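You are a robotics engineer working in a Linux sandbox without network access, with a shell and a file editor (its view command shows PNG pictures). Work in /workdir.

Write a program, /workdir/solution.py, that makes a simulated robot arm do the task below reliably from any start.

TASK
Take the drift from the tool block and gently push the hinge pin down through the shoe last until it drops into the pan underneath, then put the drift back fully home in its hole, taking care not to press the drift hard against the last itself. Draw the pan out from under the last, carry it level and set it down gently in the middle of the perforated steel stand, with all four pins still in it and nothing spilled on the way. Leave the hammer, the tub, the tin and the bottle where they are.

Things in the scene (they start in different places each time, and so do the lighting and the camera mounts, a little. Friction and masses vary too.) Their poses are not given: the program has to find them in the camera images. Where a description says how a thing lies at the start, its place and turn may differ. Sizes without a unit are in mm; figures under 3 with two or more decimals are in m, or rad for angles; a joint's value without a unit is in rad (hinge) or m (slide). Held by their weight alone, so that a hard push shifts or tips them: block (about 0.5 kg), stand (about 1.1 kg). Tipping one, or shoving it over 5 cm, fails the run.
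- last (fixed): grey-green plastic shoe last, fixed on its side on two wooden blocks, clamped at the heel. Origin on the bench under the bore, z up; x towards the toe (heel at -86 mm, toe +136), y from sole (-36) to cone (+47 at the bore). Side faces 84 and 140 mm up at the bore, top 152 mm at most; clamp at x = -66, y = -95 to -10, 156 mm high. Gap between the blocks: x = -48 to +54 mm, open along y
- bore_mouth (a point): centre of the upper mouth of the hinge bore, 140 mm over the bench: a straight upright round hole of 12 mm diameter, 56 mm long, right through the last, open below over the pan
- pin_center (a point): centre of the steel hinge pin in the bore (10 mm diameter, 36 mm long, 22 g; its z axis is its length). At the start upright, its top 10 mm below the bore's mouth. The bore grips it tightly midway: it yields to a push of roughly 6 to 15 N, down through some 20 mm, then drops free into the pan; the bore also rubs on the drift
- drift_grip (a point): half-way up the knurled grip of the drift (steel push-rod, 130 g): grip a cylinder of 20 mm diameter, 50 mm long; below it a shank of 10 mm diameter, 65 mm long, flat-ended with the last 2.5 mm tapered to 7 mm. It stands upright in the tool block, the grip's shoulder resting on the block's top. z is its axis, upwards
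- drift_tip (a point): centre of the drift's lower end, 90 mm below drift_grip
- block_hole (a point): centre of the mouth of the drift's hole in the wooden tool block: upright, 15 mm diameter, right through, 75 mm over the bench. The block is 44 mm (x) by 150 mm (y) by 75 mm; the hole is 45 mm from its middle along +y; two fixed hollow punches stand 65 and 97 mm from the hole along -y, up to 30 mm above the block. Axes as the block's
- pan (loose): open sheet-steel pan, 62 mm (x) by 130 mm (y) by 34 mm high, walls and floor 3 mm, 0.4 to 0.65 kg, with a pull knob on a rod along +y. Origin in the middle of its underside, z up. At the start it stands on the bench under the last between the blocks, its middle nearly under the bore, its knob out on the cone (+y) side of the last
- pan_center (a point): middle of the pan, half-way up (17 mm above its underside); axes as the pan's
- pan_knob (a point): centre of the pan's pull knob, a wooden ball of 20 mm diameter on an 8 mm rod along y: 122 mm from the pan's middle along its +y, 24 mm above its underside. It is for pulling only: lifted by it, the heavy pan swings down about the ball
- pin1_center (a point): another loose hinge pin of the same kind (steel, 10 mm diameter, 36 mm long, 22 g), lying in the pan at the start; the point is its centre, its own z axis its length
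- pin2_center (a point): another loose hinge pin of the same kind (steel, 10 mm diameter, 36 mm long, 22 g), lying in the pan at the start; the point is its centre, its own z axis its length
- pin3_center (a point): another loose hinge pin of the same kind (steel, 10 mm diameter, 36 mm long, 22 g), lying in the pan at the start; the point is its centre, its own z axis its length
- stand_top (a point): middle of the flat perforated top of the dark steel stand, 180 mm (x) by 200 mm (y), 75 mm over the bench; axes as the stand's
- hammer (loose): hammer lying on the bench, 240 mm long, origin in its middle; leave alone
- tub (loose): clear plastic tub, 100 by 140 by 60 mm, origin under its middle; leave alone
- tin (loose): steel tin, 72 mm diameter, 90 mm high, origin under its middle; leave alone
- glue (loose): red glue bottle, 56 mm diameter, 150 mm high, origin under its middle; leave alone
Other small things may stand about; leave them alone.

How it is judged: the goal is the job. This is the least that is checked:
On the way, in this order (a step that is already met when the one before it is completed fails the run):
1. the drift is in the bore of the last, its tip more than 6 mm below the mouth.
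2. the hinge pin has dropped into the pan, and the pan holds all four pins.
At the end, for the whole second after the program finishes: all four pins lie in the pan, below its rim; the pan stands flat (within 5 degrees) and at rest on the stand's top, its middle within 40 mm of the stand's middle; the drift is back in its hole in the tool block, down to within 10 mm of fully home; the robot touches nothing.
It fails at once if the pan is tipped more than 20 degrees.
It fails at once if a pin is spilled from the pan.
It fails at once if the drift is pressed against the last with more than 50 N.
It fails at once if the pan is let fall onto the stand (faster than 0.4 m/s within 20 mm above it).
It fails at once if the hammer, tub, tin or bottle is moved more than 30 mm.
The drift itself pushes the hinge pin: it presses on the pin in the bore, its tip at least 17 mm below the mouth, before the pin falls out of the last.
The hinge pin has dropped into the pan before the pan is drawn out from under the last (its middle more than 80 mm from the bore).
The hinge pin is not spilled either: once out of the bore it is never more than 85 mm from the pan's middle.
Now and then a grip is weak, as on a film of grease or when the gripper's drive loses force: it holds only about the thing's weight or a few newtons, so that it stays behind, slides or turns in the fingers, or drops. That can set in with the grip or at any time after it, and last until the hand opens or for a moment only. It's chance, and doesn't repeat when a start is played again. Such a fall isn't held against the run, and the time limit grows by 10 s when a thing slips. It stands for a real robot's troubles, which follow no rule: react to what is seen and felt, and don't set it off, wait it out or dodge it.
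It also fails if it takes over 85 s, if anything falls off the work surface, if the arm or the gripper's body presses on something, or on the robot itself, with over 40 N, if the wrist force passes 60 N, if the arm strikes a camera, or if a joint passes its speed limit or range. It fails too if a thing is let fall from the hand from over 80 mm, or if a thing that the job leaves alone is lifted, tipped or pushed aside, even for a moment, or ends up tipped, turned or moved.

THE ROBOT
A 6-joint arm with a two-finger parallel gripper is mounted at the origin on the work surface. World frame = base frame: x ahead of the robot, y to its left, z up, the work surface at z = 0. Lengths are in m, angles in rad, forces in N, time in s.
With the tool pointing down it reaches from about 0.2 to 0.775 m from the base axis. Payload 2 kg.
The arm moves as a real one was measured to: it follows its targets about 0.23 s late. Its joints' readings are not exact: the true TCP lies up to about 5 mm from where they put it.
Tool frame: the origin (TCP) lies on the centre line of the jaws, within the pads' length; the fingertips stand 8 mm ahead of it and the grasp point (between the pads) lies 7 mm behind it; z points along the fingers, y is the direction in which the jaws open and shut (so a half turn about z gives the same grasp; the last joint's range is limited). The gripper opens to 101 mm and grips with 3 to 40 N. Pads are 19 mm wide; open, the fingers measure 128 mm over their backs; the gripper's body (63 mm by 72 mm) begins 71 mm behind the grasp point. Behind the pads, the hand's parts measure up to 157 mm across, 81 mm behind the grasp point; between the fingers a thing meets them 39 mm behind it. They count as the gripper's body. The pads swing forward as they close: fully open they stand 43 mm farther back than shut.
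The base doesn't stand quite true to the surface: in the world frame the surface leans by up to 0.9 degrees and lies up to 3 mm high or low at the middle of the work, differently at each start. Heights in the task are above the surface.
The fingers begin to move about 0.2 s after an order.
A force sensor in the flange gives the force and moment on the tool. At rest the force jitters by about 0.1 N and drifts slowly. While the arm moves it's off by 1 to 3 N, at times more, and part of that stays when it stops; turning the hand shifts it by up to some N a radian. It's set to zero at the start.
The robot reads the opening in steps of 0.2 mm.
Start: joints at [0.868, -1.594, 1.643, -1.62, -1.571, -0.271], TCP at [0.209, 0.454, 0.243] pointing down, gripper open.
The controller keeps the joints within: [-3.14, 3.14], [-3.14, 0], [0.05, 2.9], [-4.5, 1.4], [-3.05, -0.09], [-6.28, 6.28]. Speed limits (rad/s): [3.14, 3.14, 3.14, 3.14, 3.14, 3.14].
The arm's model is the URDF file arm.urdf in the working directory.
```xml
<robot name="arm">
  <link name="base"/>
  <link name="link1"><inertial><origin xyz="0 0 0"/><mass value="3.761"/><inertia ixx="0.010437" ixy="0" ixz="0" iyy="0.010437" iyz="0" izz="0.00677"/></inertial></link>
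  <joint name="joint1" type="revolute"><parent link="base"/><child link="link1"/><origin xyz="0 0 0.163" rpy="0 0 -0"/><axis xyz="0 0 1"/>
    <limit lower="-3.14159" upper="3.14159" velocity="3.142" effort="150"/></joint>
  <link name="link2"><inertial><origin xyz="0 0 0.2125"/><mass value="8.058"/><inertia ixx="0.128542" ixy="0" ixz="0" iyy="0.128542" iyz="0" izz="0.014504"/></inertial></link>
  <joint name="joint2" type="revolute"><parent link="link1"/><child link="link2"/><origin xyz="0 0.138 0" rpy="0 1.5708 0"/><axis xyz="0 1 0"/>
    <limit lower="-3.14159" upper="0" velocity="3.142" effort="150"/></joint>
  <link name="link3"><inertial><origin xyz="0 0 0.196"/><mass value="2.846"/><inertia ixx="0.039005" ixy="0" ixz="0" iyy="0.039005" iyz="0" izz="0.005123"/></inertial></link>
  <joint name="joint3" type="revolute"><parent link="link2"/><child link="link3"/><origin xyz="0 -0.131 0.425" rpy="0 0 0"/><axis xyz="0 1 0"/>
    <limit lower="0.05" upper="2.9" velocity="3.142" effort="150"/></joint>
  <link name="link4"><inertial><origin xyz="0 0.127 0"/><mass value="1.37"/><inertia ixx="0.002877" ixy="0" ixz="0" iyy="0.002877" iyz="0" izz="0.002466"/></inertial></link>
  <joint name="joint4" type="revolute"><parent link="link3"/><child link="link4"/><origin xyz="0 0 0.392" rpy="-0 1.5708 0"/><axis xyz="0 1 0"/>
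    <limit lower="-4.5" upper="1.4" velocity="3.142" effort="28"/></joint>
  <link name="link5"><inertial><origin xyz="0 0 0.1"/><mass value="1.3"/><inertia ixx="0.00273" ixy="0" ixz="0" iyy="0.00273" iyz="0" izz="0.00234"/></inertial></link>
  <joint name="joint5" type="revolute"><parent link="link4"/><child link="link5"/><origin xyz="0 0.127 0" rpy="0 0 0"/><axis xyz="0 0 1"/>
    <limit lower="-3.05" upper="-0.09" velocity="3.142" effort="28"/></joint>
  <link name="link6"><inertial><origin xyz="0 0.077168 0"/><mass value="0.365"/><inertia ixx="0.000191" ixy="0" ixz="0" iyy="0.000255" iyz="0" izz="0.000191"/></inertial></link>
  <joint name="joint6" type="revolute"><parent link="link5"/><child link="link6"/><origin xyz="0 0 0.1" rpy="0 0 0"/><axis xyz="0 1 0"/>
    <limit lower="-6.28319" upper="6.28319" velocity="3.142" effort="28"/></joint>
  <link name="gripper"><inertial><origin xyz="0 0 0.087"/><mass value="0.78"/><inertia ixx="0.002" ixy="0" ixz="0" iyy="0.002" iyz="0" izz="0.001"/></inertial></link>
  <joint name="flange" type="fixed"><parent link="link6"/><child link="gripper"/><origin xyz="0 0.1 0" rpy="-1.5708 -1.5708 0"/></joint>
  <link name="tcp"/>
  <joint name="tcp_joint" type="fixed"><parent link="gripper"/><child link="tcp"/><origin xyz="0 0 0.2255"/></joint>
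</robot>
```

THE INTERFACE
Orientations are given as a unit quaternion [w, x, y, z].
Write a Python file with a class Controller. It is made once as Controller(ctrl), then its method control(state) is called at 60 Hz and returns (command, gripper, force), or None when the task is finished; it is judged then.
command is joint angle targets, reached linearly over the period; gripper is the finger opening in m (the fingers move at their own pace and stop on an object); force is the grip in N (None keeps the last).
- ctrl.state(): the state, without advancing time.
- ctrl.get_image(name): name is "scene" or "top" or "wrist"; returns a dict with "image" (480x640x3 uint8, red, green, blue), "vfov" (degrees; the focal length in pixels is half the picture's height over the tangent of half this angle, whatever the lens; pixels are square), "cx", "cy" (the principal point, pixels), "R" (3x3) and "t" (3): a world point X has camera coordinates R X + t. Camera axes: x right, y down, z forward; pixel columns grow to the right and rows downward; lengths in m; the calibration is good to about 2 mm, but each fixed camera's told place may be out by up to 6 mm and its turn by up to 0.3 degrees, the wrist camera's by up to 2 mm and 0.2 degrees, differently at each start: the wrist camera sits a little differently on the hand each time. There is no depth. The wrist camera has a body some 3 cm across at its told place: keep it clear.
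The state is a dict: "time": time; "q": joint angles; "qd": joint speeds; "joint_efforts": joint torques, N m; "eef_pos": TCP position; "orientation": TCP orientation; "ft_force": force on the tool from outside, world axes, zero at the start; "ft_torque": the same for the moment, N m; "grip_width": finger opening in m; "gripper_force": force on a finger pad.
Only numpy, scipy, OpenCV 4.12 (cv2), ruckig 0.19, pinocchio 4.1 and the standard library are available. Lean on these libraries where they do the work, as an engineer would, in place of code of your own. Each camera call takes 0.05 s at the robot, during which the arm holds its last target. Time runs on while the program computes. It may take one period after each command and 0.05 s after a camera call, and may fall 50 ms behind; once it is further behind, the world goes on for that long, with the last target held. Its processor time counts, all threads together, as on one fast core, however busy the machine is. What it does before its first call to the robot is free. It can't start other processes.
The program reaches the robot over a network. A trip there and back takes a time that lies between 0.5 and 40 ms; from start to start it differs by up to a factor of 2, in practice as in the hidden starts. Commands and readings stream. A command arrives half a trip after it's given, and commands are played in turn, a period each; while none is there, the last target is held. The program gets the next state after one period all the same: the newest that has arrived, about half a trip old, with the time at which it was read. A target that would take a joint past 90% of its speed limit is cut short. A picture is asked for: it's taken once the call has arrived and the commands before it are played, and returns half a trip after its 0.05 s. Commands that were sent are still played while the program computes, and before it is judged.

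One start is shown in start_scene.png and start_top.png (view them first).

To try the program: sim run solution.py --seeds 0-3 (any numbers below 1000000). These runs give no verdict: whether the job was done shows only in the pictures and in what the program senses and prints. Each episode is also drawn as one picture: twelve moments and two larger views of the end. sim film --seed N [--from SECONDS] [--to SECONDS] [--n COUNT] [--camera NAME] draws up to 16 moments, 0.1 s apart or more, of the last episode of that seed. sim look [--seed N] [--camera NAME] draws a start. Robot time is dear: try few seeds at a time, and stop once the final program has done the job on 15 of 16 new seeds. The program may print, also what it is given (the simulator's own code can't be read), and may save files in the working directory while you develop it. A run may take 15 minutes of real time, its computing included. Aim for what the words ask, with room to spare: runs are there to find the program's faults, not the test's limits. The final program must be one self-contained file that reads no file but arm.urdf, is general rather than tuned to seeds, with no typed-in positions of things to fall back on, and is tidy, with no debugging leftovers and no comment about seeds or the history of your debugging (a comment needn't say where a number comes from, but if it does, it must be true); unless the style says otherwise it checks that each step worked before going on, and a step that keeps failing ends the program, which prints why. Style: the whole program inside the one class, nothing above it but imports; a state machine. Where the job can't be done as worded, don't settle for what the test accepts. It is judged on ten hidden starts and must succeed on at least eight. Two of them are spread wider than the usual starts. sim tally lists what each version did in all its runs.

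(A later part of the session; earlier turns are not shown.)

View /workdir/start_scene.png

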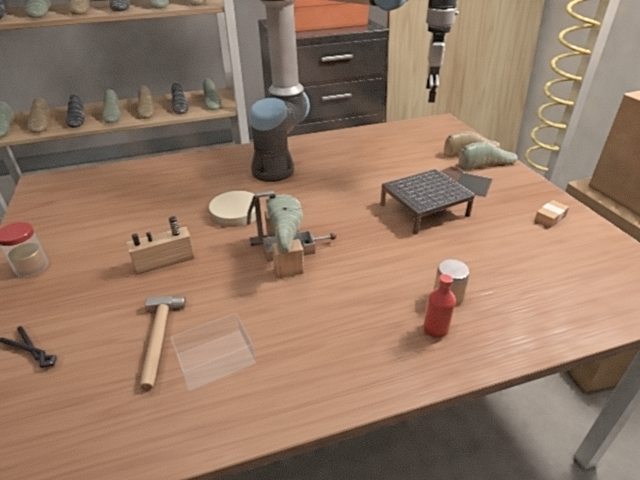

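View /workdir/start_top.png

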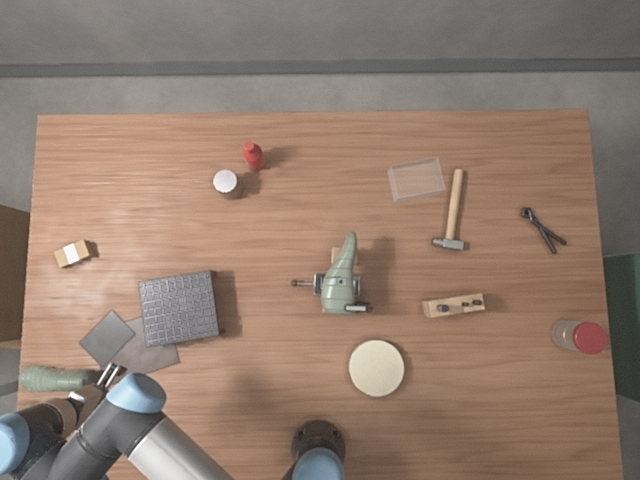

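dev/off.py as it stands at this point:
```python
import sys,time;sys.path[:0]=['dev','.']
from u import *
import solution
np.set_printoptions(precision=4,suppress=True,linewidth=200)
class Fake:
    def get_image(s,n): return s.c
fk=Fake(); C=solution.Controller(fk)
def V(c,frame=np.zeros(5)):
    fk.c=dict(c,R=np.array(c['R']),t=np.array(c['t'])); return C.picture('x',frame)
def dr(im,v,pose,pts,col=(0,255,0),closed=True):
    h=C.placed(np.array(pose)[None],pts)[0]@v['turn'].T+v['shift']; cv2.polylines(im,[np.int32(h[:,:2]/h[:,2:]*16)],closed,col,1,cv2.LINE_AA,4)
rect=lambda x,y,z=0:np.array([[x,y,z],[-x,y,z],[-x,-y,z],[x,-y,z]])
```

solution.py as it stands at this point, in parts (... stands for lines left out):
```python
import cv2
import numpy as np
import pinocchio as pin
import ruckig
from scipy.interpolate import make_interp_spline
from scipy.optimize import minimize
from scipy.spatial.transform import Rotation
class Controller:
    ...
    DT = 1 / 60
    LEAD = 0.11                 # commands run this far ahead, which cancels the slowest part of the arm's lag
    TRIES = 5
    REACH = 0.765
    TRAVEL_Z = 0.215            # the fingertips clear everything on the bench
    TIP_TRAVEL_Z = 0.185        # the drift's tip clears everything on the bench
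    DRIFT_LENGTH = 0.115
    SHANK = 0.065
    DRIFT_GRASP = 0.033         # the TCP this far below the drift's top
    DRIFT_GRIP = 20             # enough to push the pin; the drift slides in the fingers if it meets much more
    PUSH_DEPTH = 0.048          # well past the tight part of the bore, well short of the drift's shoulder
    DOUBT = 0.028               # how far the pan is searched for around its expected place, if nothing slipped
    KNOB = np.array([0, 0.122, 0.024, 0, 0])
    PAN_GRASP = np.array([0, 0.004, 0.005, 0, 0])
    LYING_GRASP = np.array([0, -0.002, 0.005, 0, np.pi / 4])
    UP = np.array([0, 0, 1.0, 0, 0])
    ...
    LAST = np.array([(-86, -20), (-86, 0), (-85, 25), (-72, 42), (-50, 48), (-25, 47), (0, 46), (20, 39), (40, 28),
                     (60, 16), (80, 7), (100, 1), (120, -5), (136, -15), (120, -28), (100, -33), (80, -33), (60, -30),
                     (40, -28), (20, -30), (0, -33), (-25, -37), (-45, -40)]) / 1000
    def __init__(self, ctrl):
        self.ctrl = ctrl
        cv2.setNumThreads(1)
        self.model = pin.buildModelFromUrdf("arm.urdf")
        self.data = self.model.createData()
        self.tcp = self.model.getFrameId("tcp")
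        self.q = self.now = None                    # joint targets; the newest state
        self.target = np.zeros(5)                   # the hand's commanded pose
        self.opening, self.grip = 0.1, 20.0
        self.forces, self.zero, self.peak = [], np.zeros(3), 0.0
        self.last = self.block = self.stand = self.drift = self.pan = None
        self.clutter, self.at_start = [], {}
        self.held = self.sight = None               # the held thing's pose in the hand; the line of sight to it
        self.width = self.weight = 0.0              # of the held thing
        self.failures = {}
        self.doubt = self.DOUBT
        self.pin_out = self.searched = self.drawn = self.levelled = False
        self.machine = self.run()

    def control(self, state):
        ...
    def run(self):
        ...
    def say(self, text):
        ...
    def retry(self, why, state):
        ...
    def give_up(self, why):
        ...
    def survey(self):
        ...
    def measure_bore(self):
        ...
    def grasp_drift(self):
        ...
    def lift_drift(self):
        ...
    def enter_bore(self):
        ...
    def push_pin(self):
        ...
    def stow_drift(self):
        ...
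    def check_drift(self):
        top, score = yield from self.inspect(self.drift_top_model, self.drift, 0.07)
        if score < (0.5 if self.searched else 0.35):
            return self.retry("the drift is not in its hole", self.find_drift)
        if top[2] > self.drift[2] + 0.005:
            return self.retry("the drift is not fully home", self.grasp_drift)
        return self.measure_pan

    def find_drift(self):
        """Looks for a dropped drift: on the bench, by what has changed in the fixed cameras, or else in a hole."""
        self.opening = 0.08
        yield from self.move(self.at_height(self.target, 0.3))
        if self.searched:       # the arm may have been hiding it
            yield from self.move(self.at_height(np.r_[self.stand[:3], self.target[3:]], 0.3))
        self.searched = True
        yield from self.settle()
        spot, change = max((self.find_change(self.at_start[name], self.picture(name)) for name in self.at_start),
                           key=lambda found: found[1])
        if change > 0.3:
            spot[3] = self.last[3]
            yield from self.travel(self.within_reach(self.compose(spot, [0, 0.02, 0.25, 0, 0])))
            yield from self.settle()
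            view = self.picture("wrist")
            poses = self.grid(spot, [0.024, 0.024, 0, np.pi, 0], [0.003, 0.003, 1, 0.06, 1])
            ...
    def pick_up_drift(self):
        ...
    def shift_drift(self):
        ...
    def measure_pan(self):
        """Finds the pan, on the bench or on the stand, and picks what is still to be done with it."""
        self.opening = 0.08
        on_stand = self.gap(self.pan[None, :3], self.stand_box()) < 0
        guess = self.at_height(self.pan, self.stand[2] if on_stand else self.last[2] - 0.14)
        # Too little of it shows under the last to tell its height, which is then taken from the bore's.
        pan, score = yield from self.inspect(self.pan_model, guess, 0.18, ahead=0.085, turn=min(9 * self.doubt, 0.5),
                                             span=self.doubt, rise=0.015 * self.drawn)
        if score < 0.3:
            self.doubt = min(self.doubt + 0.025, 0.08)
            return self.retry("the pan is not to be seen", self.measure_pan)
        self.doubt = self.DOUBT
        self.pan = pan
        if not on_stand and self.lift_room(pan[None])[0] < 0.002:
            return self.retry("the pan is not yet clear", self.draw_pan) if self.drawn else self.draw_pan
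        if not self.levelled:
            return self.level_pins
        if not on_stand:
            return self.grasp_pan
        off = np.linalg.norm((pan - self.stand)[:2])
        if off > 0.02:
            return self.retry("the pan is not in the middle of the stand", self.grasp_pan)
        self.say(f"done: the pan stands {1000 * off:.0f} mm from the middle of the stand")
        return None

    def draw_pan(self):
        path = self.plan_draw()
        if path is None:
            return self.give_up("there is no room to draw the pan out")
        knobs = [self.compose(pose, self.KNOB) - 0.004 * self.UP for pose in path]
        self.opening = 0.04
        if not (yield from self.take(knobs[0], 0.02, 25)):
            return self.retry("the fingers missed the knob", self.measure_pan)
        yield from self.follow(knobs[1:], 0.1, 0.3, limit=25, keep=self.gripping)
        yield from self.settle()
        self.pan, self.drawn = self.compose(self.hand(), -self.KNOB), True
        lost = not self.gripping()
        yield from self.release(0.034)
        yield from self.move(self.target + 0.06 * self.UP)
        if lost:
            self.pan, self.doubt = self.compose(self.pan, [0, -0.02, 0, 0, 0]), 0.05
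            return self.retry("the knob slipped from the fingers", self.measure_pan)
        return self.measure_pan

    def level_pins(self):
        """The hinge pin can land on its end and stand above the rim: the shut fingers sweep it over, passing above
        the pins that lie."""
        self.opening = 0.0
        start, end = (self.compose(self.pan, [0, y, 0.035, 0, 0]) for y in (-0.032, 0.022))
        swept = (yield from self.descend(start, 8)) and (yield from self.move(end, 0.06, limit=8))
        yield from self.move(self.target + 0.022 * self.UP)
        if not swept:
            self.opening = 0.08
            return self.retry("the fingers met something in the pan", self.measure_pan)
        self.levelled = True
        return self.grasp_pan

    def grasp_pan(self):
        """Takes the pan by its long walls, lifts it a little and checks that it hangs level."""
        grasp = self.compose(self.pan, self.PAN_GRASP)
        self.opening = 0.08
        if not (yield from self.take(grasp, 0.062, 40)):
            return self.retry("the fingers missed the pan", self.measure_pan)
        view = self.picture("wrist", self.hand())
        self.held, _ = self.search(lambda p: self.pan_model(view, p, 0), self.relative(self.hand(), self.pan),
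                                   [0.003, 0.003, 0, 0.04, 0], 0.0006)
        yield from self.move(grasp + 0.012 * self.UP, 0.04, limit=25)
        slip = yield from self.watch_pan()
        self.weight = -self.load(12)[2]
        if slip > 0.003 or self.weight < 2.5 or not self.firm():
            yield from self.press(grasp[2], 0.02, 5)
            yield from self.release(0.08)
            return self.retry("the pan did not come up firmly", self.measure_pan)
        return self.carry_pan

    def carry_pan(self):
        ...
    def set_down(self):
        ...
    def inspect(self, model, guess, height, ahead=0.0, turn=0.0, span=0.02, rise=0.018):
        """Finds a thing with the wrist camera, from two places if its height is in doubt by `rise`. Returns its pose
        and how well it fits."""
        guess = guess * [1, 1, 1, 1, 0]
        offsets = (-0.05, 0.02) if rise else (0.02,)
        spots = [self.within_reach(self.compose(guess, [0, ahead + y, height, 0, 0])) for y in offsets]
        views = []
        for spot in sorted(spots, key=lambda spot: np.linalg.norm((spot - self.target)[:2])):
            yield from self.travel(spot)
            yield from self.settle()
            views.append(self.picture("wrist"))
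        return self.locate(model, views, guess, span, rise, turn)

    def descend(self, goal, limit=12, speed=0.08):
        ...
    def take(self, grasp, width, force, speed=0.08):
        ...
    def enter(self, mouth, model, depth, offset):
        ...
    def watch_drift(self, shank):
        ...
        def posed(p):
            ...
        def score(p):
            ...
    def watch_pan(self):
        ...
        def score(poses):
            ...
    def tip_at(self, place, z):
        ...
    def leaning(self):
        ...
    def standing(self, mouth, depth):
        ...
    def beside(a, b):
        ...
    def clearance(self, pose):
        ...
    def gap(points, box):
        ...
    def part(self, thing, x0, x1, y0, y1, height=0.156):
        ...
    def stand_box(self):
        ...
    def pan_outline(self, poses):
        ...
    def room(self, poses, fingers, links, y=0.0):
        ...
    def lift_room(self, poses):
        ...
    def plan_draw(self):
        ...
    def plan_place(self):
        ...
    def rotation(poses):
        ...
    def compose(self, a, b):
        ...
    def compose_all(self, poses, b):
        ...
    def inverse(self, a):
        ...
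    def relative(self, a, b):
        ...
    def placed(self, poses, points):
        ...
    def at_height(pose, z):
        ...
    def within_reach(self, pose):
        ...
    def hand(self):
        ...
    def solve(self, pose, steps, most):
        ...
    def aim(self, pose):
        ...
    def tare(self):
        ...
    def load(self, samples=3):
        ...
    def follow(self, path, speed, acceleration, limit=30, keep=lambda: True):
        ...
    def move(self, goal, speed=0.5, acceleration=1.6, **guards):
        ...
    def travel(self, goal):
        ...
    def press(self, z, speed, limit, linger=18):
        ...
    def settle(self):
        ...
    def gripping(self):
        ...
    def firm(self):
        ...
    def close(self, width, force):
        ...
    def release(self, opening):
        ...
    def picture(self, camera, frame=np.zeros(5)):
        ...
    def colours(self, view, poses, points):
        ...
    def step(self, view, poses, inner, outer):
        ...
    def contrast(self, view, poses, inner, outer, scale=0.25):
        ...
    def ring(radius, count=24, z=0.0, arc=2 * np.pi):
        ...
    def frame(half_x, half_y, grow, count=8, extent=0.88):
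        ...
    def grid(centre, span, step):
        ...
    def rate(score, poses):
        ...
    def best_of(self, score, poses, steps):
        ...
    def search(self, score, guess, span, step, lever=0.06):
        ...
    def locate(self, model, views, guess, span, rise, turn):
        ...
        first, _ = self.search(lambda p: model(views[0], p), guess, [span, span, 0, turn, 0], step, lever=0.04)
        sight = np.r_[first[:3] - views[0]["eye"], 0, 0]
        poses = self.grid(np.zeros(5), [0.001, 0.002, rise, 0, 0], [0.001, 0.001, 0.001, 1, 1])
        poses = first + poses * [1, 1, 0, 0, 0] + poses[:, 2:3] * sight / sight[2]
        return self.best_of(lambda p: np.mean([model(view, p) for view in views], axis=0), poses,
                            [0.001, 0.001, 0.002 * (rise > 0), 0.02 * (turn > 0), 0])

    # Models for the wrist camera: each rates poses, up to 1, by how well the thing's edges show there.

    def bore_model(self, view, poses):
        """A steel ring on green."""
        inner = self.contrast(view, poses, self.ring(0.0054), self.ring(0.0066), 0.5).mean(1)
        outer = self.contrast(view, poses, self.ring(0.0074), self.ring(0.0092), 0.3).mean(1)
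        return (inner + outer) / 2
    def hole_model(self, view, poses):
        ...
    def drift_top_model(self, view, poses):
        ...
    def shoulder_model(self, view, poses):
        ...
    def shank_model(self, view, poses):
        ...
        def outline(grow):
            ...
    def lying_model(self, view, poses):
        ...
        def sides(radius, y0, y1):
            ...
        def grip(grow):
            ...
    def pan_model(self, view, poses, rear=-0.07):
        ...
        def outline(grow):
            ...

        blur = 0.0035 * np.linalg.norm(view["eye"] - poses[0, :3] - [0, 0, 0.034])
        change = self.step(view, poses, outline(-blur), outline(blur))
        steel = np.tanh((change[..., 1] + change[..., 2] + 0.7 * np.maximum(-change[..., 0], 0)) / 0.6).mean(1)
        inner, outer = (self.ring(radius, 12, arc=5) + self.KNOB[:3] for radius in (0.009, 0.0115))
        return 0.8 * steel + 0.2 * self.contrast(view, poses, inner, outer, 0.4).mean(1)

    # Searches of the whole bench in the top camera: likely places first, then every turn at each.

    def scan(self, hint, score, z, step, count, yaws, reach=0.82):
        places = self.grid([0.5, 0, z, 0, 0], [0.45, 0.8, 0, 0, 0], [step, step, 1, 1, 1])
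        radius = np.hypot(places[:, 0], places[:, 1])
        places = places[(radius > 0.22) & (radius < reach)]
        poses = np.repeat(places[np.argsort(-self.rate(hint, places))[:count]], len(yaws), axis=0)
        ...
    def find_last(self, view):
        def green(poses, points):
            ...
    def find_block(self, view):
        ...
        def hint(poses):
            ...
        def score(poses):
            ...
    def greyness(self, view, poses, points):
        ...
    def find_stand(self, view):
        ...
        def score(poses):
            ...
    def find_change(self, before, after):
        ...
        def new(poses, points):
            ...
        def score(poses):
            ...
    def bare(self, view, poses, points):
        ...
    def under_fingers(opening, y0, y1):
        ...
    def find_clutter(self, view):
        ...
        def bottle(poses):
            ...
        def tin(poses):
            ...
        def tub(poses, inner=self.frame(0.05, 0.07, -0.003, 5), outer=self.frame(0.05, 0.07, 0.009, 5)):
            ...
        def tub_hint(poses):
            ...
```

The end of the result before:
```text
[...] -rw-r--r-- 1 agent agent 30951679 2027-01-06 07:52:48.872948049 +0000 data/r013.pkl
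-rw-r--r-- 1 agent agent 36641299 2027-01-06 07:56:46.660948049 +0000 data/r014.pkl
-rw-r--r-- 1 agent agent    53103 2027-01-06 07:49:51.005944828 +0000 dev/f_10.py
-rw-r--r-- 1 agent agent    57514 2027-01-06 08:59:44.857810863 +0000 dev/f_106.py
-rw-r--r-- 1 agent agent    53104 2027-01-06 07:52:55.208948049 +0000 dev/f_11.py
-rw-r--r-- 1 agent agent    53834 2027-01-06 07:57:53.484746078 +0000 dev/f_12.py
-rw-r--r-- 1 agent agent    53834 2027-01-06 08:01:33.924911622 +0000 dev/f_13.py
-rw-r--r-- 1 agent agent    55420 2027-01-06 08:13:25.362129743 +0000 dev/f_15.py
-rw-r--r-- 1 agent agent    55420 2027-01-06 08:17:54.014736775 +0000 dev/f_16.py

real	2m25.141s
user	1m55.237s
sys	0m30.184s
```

```bash
cd /workdir; cat > dev/t11.py <<'E'
from off import *
S=pickle.load(open('data/upright.pkl','rb'))
def model(self, view, poses):
    side=np.concatenate([self.ring(0.005,3,z,2.2) for z in (-0.005,-0.012,-0.019)])
    wall=self.colours(view,poses,side)[...,0]
    top=self.colours(view,poses,np.r_[self.ring(0.0035,8),self.ring(0,1)])[...,0]
    near=np.tanh(-self.step(view,poses,self.ring(0.004,9,arc=2.7),self.ring(0.0058,9,arc=2.7))[...,0]/A).reshape(-1,3,3).mean(2).min(1)
    far=self.contrast(view,poses,-self.ring(0.0042,9,arc=3.2),-self.ring(0.0057,9,arc=3.2),A).mean(1)
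    body=np.tanh((np.sort(top,1)[:,1]-np.sort(wall,1)[:,-2])/A)
    return np.c_[near,far,body]
A=.15
G=C.grid([0,0,.039,0,0],[.021,.045,0,0,0],[.0008,.0008,1,1,1])
pos={'005p','013p','013q','018p','124c','124d'}|{f'{s}{k}' for s in (102,111,112,119,122,124) for k in 'ab'}
if __name__=='__main__':
  out=[]
  for n,vs,sc,_ in S:
    if n in('102d','120d'): continue
    for v in vs:
        f=np.concatenate([model(C,v,G[i:i+2000]) for i in range(0,len(G),2000)])
        t=(f[:,0]+f[:,1]+f[:,2])/3;i=t.argmax();out.append((t[i],n,n in pos,f[i].round(2),G[i,:2].round(3)))
  out.sort(key=lambda o:-o[0])
  for o in out[:45]+[o for o in out[45:] if o[2]]:print(round(o[0],2),*o[1:])
E
python3 dev/t11.py
```

```text
0.97 124a True [1.   0.92 1.  ] [ 0.001 -0.007]
0.95 124d True [0.95 0.9  0.99] [0.001 0.034]
0.91 102b True [0.99 0.75 0.99] [-0.002  0.002]
0.9 102a True [0.8  0.92 0.98] [-0.002  0.002]
0.89 124b True [0.79 0.9  0.98] [ 0.001 -0.008]
0.88 119a True [0.87 0.88 0.89] [-0.004  0.012]
0.87 000p False [0.9  0.77 0.93] [-0.002  0.044]
0.82 112a True [0.86 0.64 0.97] [-0.002  0.002]
0.82 005p True [0.86 0.65 0.97] [0.009 0.026]
0.82 118b False [0.87 0.6  0.98] [-0.01   0.009]
0.81 114b False [0.76 0.73 0.95] [-0.017  0.042]
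0.8 015p False [0.66 0.79 0.95] [0.001 0.039]
0.78 112b True [0.9  0.5  0.95] [-0.002  0.002]
0.77 013q True [0.91 0.54 0.87] [0.007 0.034]
0.77 119b True [0.82 0.51 0.99] [-0.008 -0.018]
0.77 111a True [0.81 0.51 0.99] [-0.002  0.01 ]
0.75 101b False [0.71 0.58 0.96] [-0.004  0.042]
0.75 110d False [0.82 0.46 0.98] [0.017 0.042]
0.75 117b False [0.74 0.65 0.85] [-0.009  0.006]
0.75 016p False [0.86 0.78 0.6 ] [-0.001 -0.015]
0.74 013p True [0.94 0.62 0.67] [0.018 0.02 ]
0.73 112d False [0.75 0.5  0.95] [-0.018  0.042]
0.73 122b True [0.72 0.61 0.87] [0.008 0.045]
0.73 124c True [0.81 0.37 0.99] [0.    0.034]
0.72 107b False [0.8  0.72 0.65] [0.018 0.042]
0.72 122d False [0.84 0.64 0.67] [0.011 0.036]
0.71 018q False [0.75 0.44 0.94] [-0.018  0.002]
0.71 014q False [0.68 0.6  0.85] [0.009 0.023]
0.71 004q False [0.65 0.67 0.8 ] [-0.009  0.012]
0.7 008q False [0.67 0.68 0.76] [-0.006  0.031]
0.7 100b False [0.8  0.52 0.79] [-0.008  0.045]
0.7 114d False [0.74 0.67 0.69] [0.01  0.001]
0.7 013q True [0.55 0.91 0.64] [0.006 0.034]
0.69 121b False [0.75 0.69 0.63] [ 0.01  -0.011]
0.69 014p False [0.64 0.56 0.85] [-0.001  0.035]
0.67 024p False [0.74 0.74 0.53] [ 0.015 -0.022]
0.67 024q False [0.78 0.64 0.58] [ 0.01  -0.003]
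0.66 024q False [0.58 0.69 0.72] [0.011 0.002]
0.66 117c False [0.49 0.52 0.96] [0.007 0.043]
0.65 111b True [0.56 0.65 0.75] [-0.005  0.039]
0.65 024p False [0.68 0.86 0.43] [-0.007 -0.018]
0.65 121d False [0.81 0.7  0.43] [0.001 0.008]
0.65 109c False [0.61 0.63 0.7 ] [-0.019 -0.044]
0.64 114c False [0.74 0.75 0.44] [-0.002 -0.018]
0.64 109b False [0.69 0.48 0.75] [-0.006  0.034]
0.61 013p True [0.64 0.79 0.41] [ 0.012 -0.014]
0.48 122a True [0.59 0.38 0.46] [0.002 0.009]
0.35 018p True [0.59 0.36 0.1 ] [-0.021 -0.014]
0.12 018p True [ 0.07  0.3  -0.  ] [0.015 0.031]
0.08 005p True [ 0.03  0.34 -0.13] [0.001 0.014]
```

```bash
cd /workdir; cat > dev/p3.py <<'E'
from t11 import *
ims=[]
for n,vs,sc,_ in S:
    if n in pos or n in('000p','118b','114b','015p','101b','110d'):
        for v in vs:
            g=C.grid([0,0,.039],[.033,.066,0],[.00033,.00033,1]);xs,ys=201,401
            c=C.colours(v,np.c_[g[::ys,:1],np.zeros((xs,4))],g[:ys]*[0,1,1])[...,0].T[::-1]
            im=np.uint8(np.clip((c-np.median(c))*130+128,0,255)).copy();cv2.putText(im,n+' %.2f'%sc,(2,15),0,.5,255);ims.append(im)
ims+=[ims[0]*0]*(-len(ims)%10)
cv2.imwrite('m.png',np.vstack([np.hstack(ims[i:i+10]) for i in range(0,len(ims),10)]))
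E
python3 dev/p3.py
```

View /workdir/m.png

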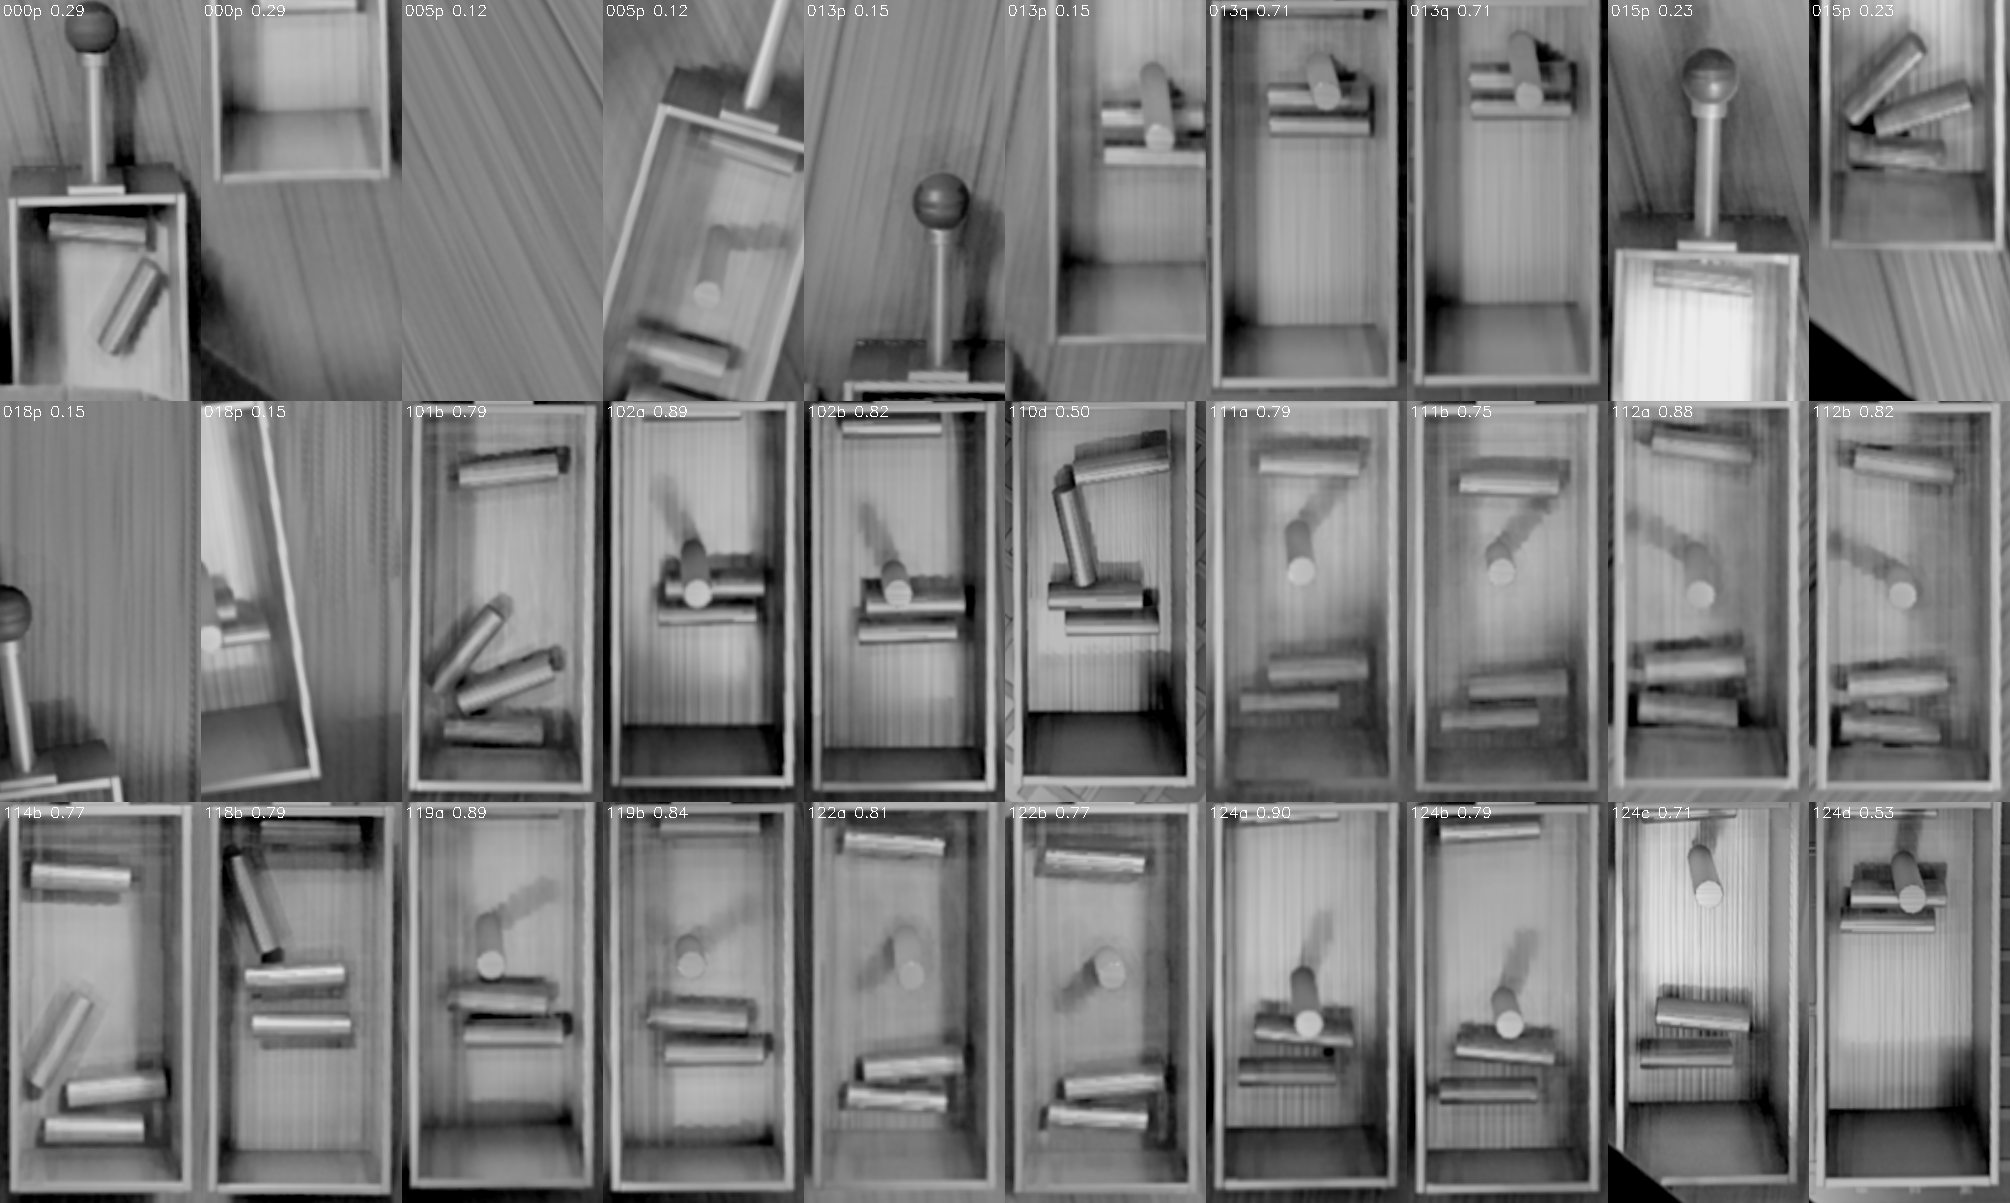

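```bash
cd /workdir; cat > dev/t12.py <<'E'
from off import *
S=[s for s in pickle.load(open('data/upright.pkl','rb')) if s[2]>.45 and s[0] not in('102d','120d')]
pos={'005p','013p','013q','018p','124c','124d'}|{f'{s}{k}' for s in (102,111,112,119,122,124) for k in 'ab'}
D={s[0]:s[1] for s in S}
pairs=[(n,v) for n,v in D.items() if len(v)==2]+[(n,v+D[n[:3]+'b']) for n,v in D.items() if n[3]=='a']
close=[(n,v) for n,v in D.items() if n[3] in 'cd']
def model(self, view, poses,d,eps,w):
    edge=self.ring(0.0049); out=d*self.ring(1); along=out[:,[1,0,2]]*[1,-1,0]
    across=self.step(view,poses,edge+out,edge-out)[...,0]; side=self.step(view,poses,edge+along,edge-along)[...,0]
    return ((across*np.abs(across) if w==0 else np.where(edge[:,1]>0,across*np.abs(across),across**2) if w==1 else across**2)-side**2)/(across**2+side**2+eps**2)
G=C.grid([0,0,.039,0,0],[.021,.045,0,0,0],[.0008,.0008,1,1,1])
def run(n,vs,*a):
    sc=lambda p:np.mean([model(C,v,p,*a).mean(1) for v in vs],0)
    p,s=C.best_of(sc,G,[.0008,.0008,.002*(len(vs)>1),0,0]); return round(s,2),n
for a in ((.0007,.02,0),(.0007,.02,1),(.0007,.02,2),(.0005,.01,1),(.001,.04,1)):
    print(a)
    for T in (pairs,close):
        r=[run(n,v,*a) for n,v in T]
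        print('  pos',[f'{n}:{s}' for s,n in sorted(r) if n in pos],'\n  neg',[f'{n}:{s}' for s,n in sorted(r) if n not in pos][-5:],len(r))
E
time python3 dev/t12.py
```

```text
(0.0007, 0.02, 0)
  pos ['119a:0.52', '111a:0.53', '013q:0.59', '102a:0.64', '122a:0.7', '112a:0.82', '124a:0.88'] 
  neg ['116a:0.29', '125a:0.3', '011q:0.31', '016p:0.33', '015q:0.42'] 47
  pos ['124c:0.5', '124d:0.6'] 
  neg ['100c:0.53', '111d:0.53', '123d:0.53', '121c:0.57', '114d:0.58'] 48
(0.0007, 0.02, 1)
  pos ['013q:0.59', '111a:0.65', '102a:0.66', '119a:0.7', '122a:0.7', '112a:0.83', '124a:0.88'] 
  neg ['117a:0.32', '012q:0.33', '121a:0.34', '015q:0.35', '110a:0.35'] 47
  pos ['124c:0.42', '124d:0.72'] 
  neg ['109c:0.53', '111d:0.53', '123d:0.53', '121c:0.57', '114d:0.58'] 48
(0.0007, 0.02, 2)
  pos ['013q:0.63', '111a:0.63', '119a:0.66', '102a:0.7', '122a:0.7', '124a:0.8', '112a:0.82'] 
  neg ['110a:0.42', '101a:0.43', '117a:0.43', '105a:0.48', '121a:0.49'] 47
  pos ['124c:0.71', '124d:0.72'] 
  neg ['111d:0.6', '101c:0.62', '120c:0.62', '122d:0.64', '112d:0.67'] 48
(0.0005, 0.01, 1)
  pos ['111a:0.54', '013q:0.61', '102a:0.63', '122a:0.67', '119a:0.75', '112a:0.81', '124a:0.9'] 
  neg ['015q:0.34', '022q:0.34', '100a:0.34', '116a:0.34', '012q:0.35'] 47
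  pos ['124c:0.44', '124d:0.74'] 
  neg ['100c:0.51', '112c:0.51', '109c:0.53', '114d:0.63', '121c:0.63'] 48
(0.001, 0.04, 1)
  pos ['119a:0.54', '013q:0.58', '102a:0.6', '111a:0.63', '122a:0.7', '124a:0.77', '112a:0.78'] 
  neg ['015q:0.31', '000q:0.33', '011q:0.33', '110a:0.33', '008q:0.38'] 47
  pos ['124c:0.37', '124d:0.67'] 
  neg ['112c:0.49', '122c:0.5', '123d:0.5', '114d:0.52', '117d:0.53'] 48

real	1m14.394s
user	1m13.949s
sys	0m1.012s
```

```bash
cd /workdir; python3 - <<'E'
s=open('solution.py').read()
def rep(a,b):
    global s
    assert s.count(a)==1,a
    s=s.replace(a,b)
rep("self.pin_out = self.searched = self.drawn = self.levelled = False","self.pin_out = self.searched = self.drawn = False")
rep("self.last = self.block = self.stand = self.drift = self.pan = None\n        self.clutter, self.at_start = [], {}",
    "self.last = self.block = self.stand = self.drift = self.pan = self.pin_top = None\n        self.clutter, self.views, self.at_start = [], [], {}")
a=s.index("        if not self.levelled:");b=s.index("        if not on_stand:\n            return self.grasp_pan");s=s[:a]+s[b:]
rep('''        self.say(f"done: the pan stands {1000 * off:.0f} mm from the middle of the stand")
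        return None
''','''        self.pin_top, score = self.find_upright_pin()
        if score > 0.47:
            return self.retry("a pin stands on end, above the rim", self.topple_pin)
        self.say(f"done: the pan stands {1000 * off:.0f} mm from the middle of the stand")
        return None
''')
a=s.index("    def level_pins(self)");b=s.index("    def grasp_pan(self)");s=s[:a]+s[b:]
rep('''        return self.measure_pan

    # ------------------------------------------------------------------ shared steps''','''        return self.measure_pan

    def topple_pin(self):
        """Tips over a pin that has landed on its end. The shut fingers rise as they push, so that their friction
        helps to tip it instead of holding it upright while it slides."""
        x, y, z = self.relative(self.pan, self.pin_top)[:3]
        way = 1 if y < 0.012 else -1
        if abs(y) > 0.028:      # the fingers do not fit between it and the end wall
            way = -way
        start, end = (self.compose(self.pan, [np.clip(x, -0.01, 0.01), y + way * along, z + up, 0, 0])
                      for along, up in ((-0.023, -0.009), (0.014, 0.015)))
        self.opening = 0.0
        if (yield from self.descend(start, 8)):
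            yield from self.move(end, 0.12, limit=8)
        yield from self.move(self.target + 0.025 * self.UP)
        return self.measure_pan

    # ------------------------------------------------------------------ shared steps''')
rep('''        views = []
        for spot''','''        self.views = []
        for spot''')
rep('''            views.append(self.picture("wrist"))
        return self.locate(model, views, guess''','''            self.views.append(self.picture("wrist"))
        return self.locate(model, self.views, guess''')
rep('''    # Models for the wrist camera''','''    def find_upright_pin(self):
        """The likeliest place of the top of a pin standing in the pan, in the latest views, and its score."""
        spots = self.grid([0, 0, 0.039], [0.021, 0.045, 0.008], [0.001, 0.001, 0.004])
        poses = np.c_[self.placed(self.pan[None], spots)[0], np.tile(self.pan[3:], (len(spots), 1))]
        return self.best_of(lambda p: np.mean([self.pin_top_model(view, p) for view in self.views], axis=0), poses,
                            [0.001, 0.001, 0.002, 0, 0])

    # Models for the wrist camera''')
rep('''    # Searches of the whole bench''','''    def pin_top_model(self, view, poses):
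        """A disc, brighter than the pin's side below it as seen from +y. Steel on steel may be faint, so it is the
        direction of the edge that counts, not its strength."""
        edge, out = self.ring(0.0049), self.ring(0.0007)
        across, along = (self.step(view, poses, edge + d, edge - d)[..., 0] for d in (out, np.cross(out, [0, 0, 1])))
        sense = np.where(edge[:, 1] > 0, np.sign(across), 1)
        return ((sense * across ** 2 - along ** 2) / (across ** 2 + along ** 2 + 0.02 ** 2)).mean(1)

    # Searches of the whole bench''')
open('solution.py','w').write(s)
E
awk 'length>120' solution.py
cat > dev/t13.py <<'E'
from off import *
S=[s for s in pickle.load(open('data/upright.pkl','rb')) if s[2]>.45]
pos={'005p','013p','013q','018p'}|{f'{s}a' for s in (102,111,112,119,122,124)}
D={s[0]:s[1] for s in S}
pairs=[(n,v) for n,v in D.items() if len(v)==2]+[(n,v+D[n[:3]+'b']) for n,v in D.items() if n[3]=='a']
for off in ([0,0,0,0,0],[.001,.004,.007,0,0]):
    r=[]
    for n,v in pairs:
        C.pan=np.array(off,float);C.views=v;t=time.process_time();p,s=C.find_upright_pin();r.append((round(s,2),n,p[:3].round(4)));t=time.process_time()-t
    r.sort(key=lambda x:-x[0]);print(t)
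    for x in r[:12]:print(x,x[1] in pos)
E
python3 dev/t13.py
```

```text
0.39478378400000125
(np.float64(0.88), '124a', array([ 0.001 , -0.01  ,  0.0315])) True
(np.float64(0.78), '112a', array([-0.0021,  0.0013,  0.0363])) True
(np.float64(0.74), '122a', array([0.0015, 0.0121, 0.047 ])) True
(np.float64(0.7), '119a', array([-0.0039,  0.0108,  0.0346])) True
(np.float64(0.66), '102a', array([-0.0018,  0.0013,  0.0355])) True
(np.float64(0.64), '111a', array([-0.0014,  0.008 ,  0.0346])) True
(np.float64(0.59), '013q', array([0.0065, 0.0348, 0.0397])) True
(np.float64(0.57), '121a', array([-0.0048, -0.0432,  0.0266])) False
(np.float64(0.42), '023q', array([0.0081, 0.0256, 0.0302])) False
(np.float64(0.42), '125a', array([ 0.0143, -0.0293,  0.0469])) False
(np.float64(0.39), '014q', array([0.0154, 0.0211, 0.0307])) False
(np.float64(0.38), '015q', array([0.0029, 0.0221, 0.0355])) False
0.4150161479999994
(np.float64(0.88), '124a', array([ 0.001 , -0.0094,  0.0331])) True
(np.float64(0.82), '112a', array([-0.0021,  0.0023,  0.0382])) True
(np.float64(0.74), '122a', array([0.0015, 0.0121, 0.0468])) True
(np.float64(0.7), '119a', array([-0.0039,  0.0105,  0.0335])) True
(np.float64(0.66), '102a', array([-0.0017,  0.0019,  0.0374])) True
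(np.float64(0.65), '111a', array([-0.0015,  0.0081,  0.0352])) True
(np.float64(0.61), '013q', array([0.0067, 0.0344, 0.0383])) True
(np.float64(0.38), '015q', array([0.0029, 0.0225, 0.0368])) False
(np.float64(0.37), '125a', array([ 0.014 , -0.0277,  0.0495])) False
(np.float64(0.36), '024q', array([-0.002 ,  0.0513,  0.0529])) False
(np.float64(0.36), '107a', array([ 0.014 , -0.026 ,  0.0541])) False
(np.float64(0.35), '100a', array([-0.0022,  0.0353,  0.0507])) False
```

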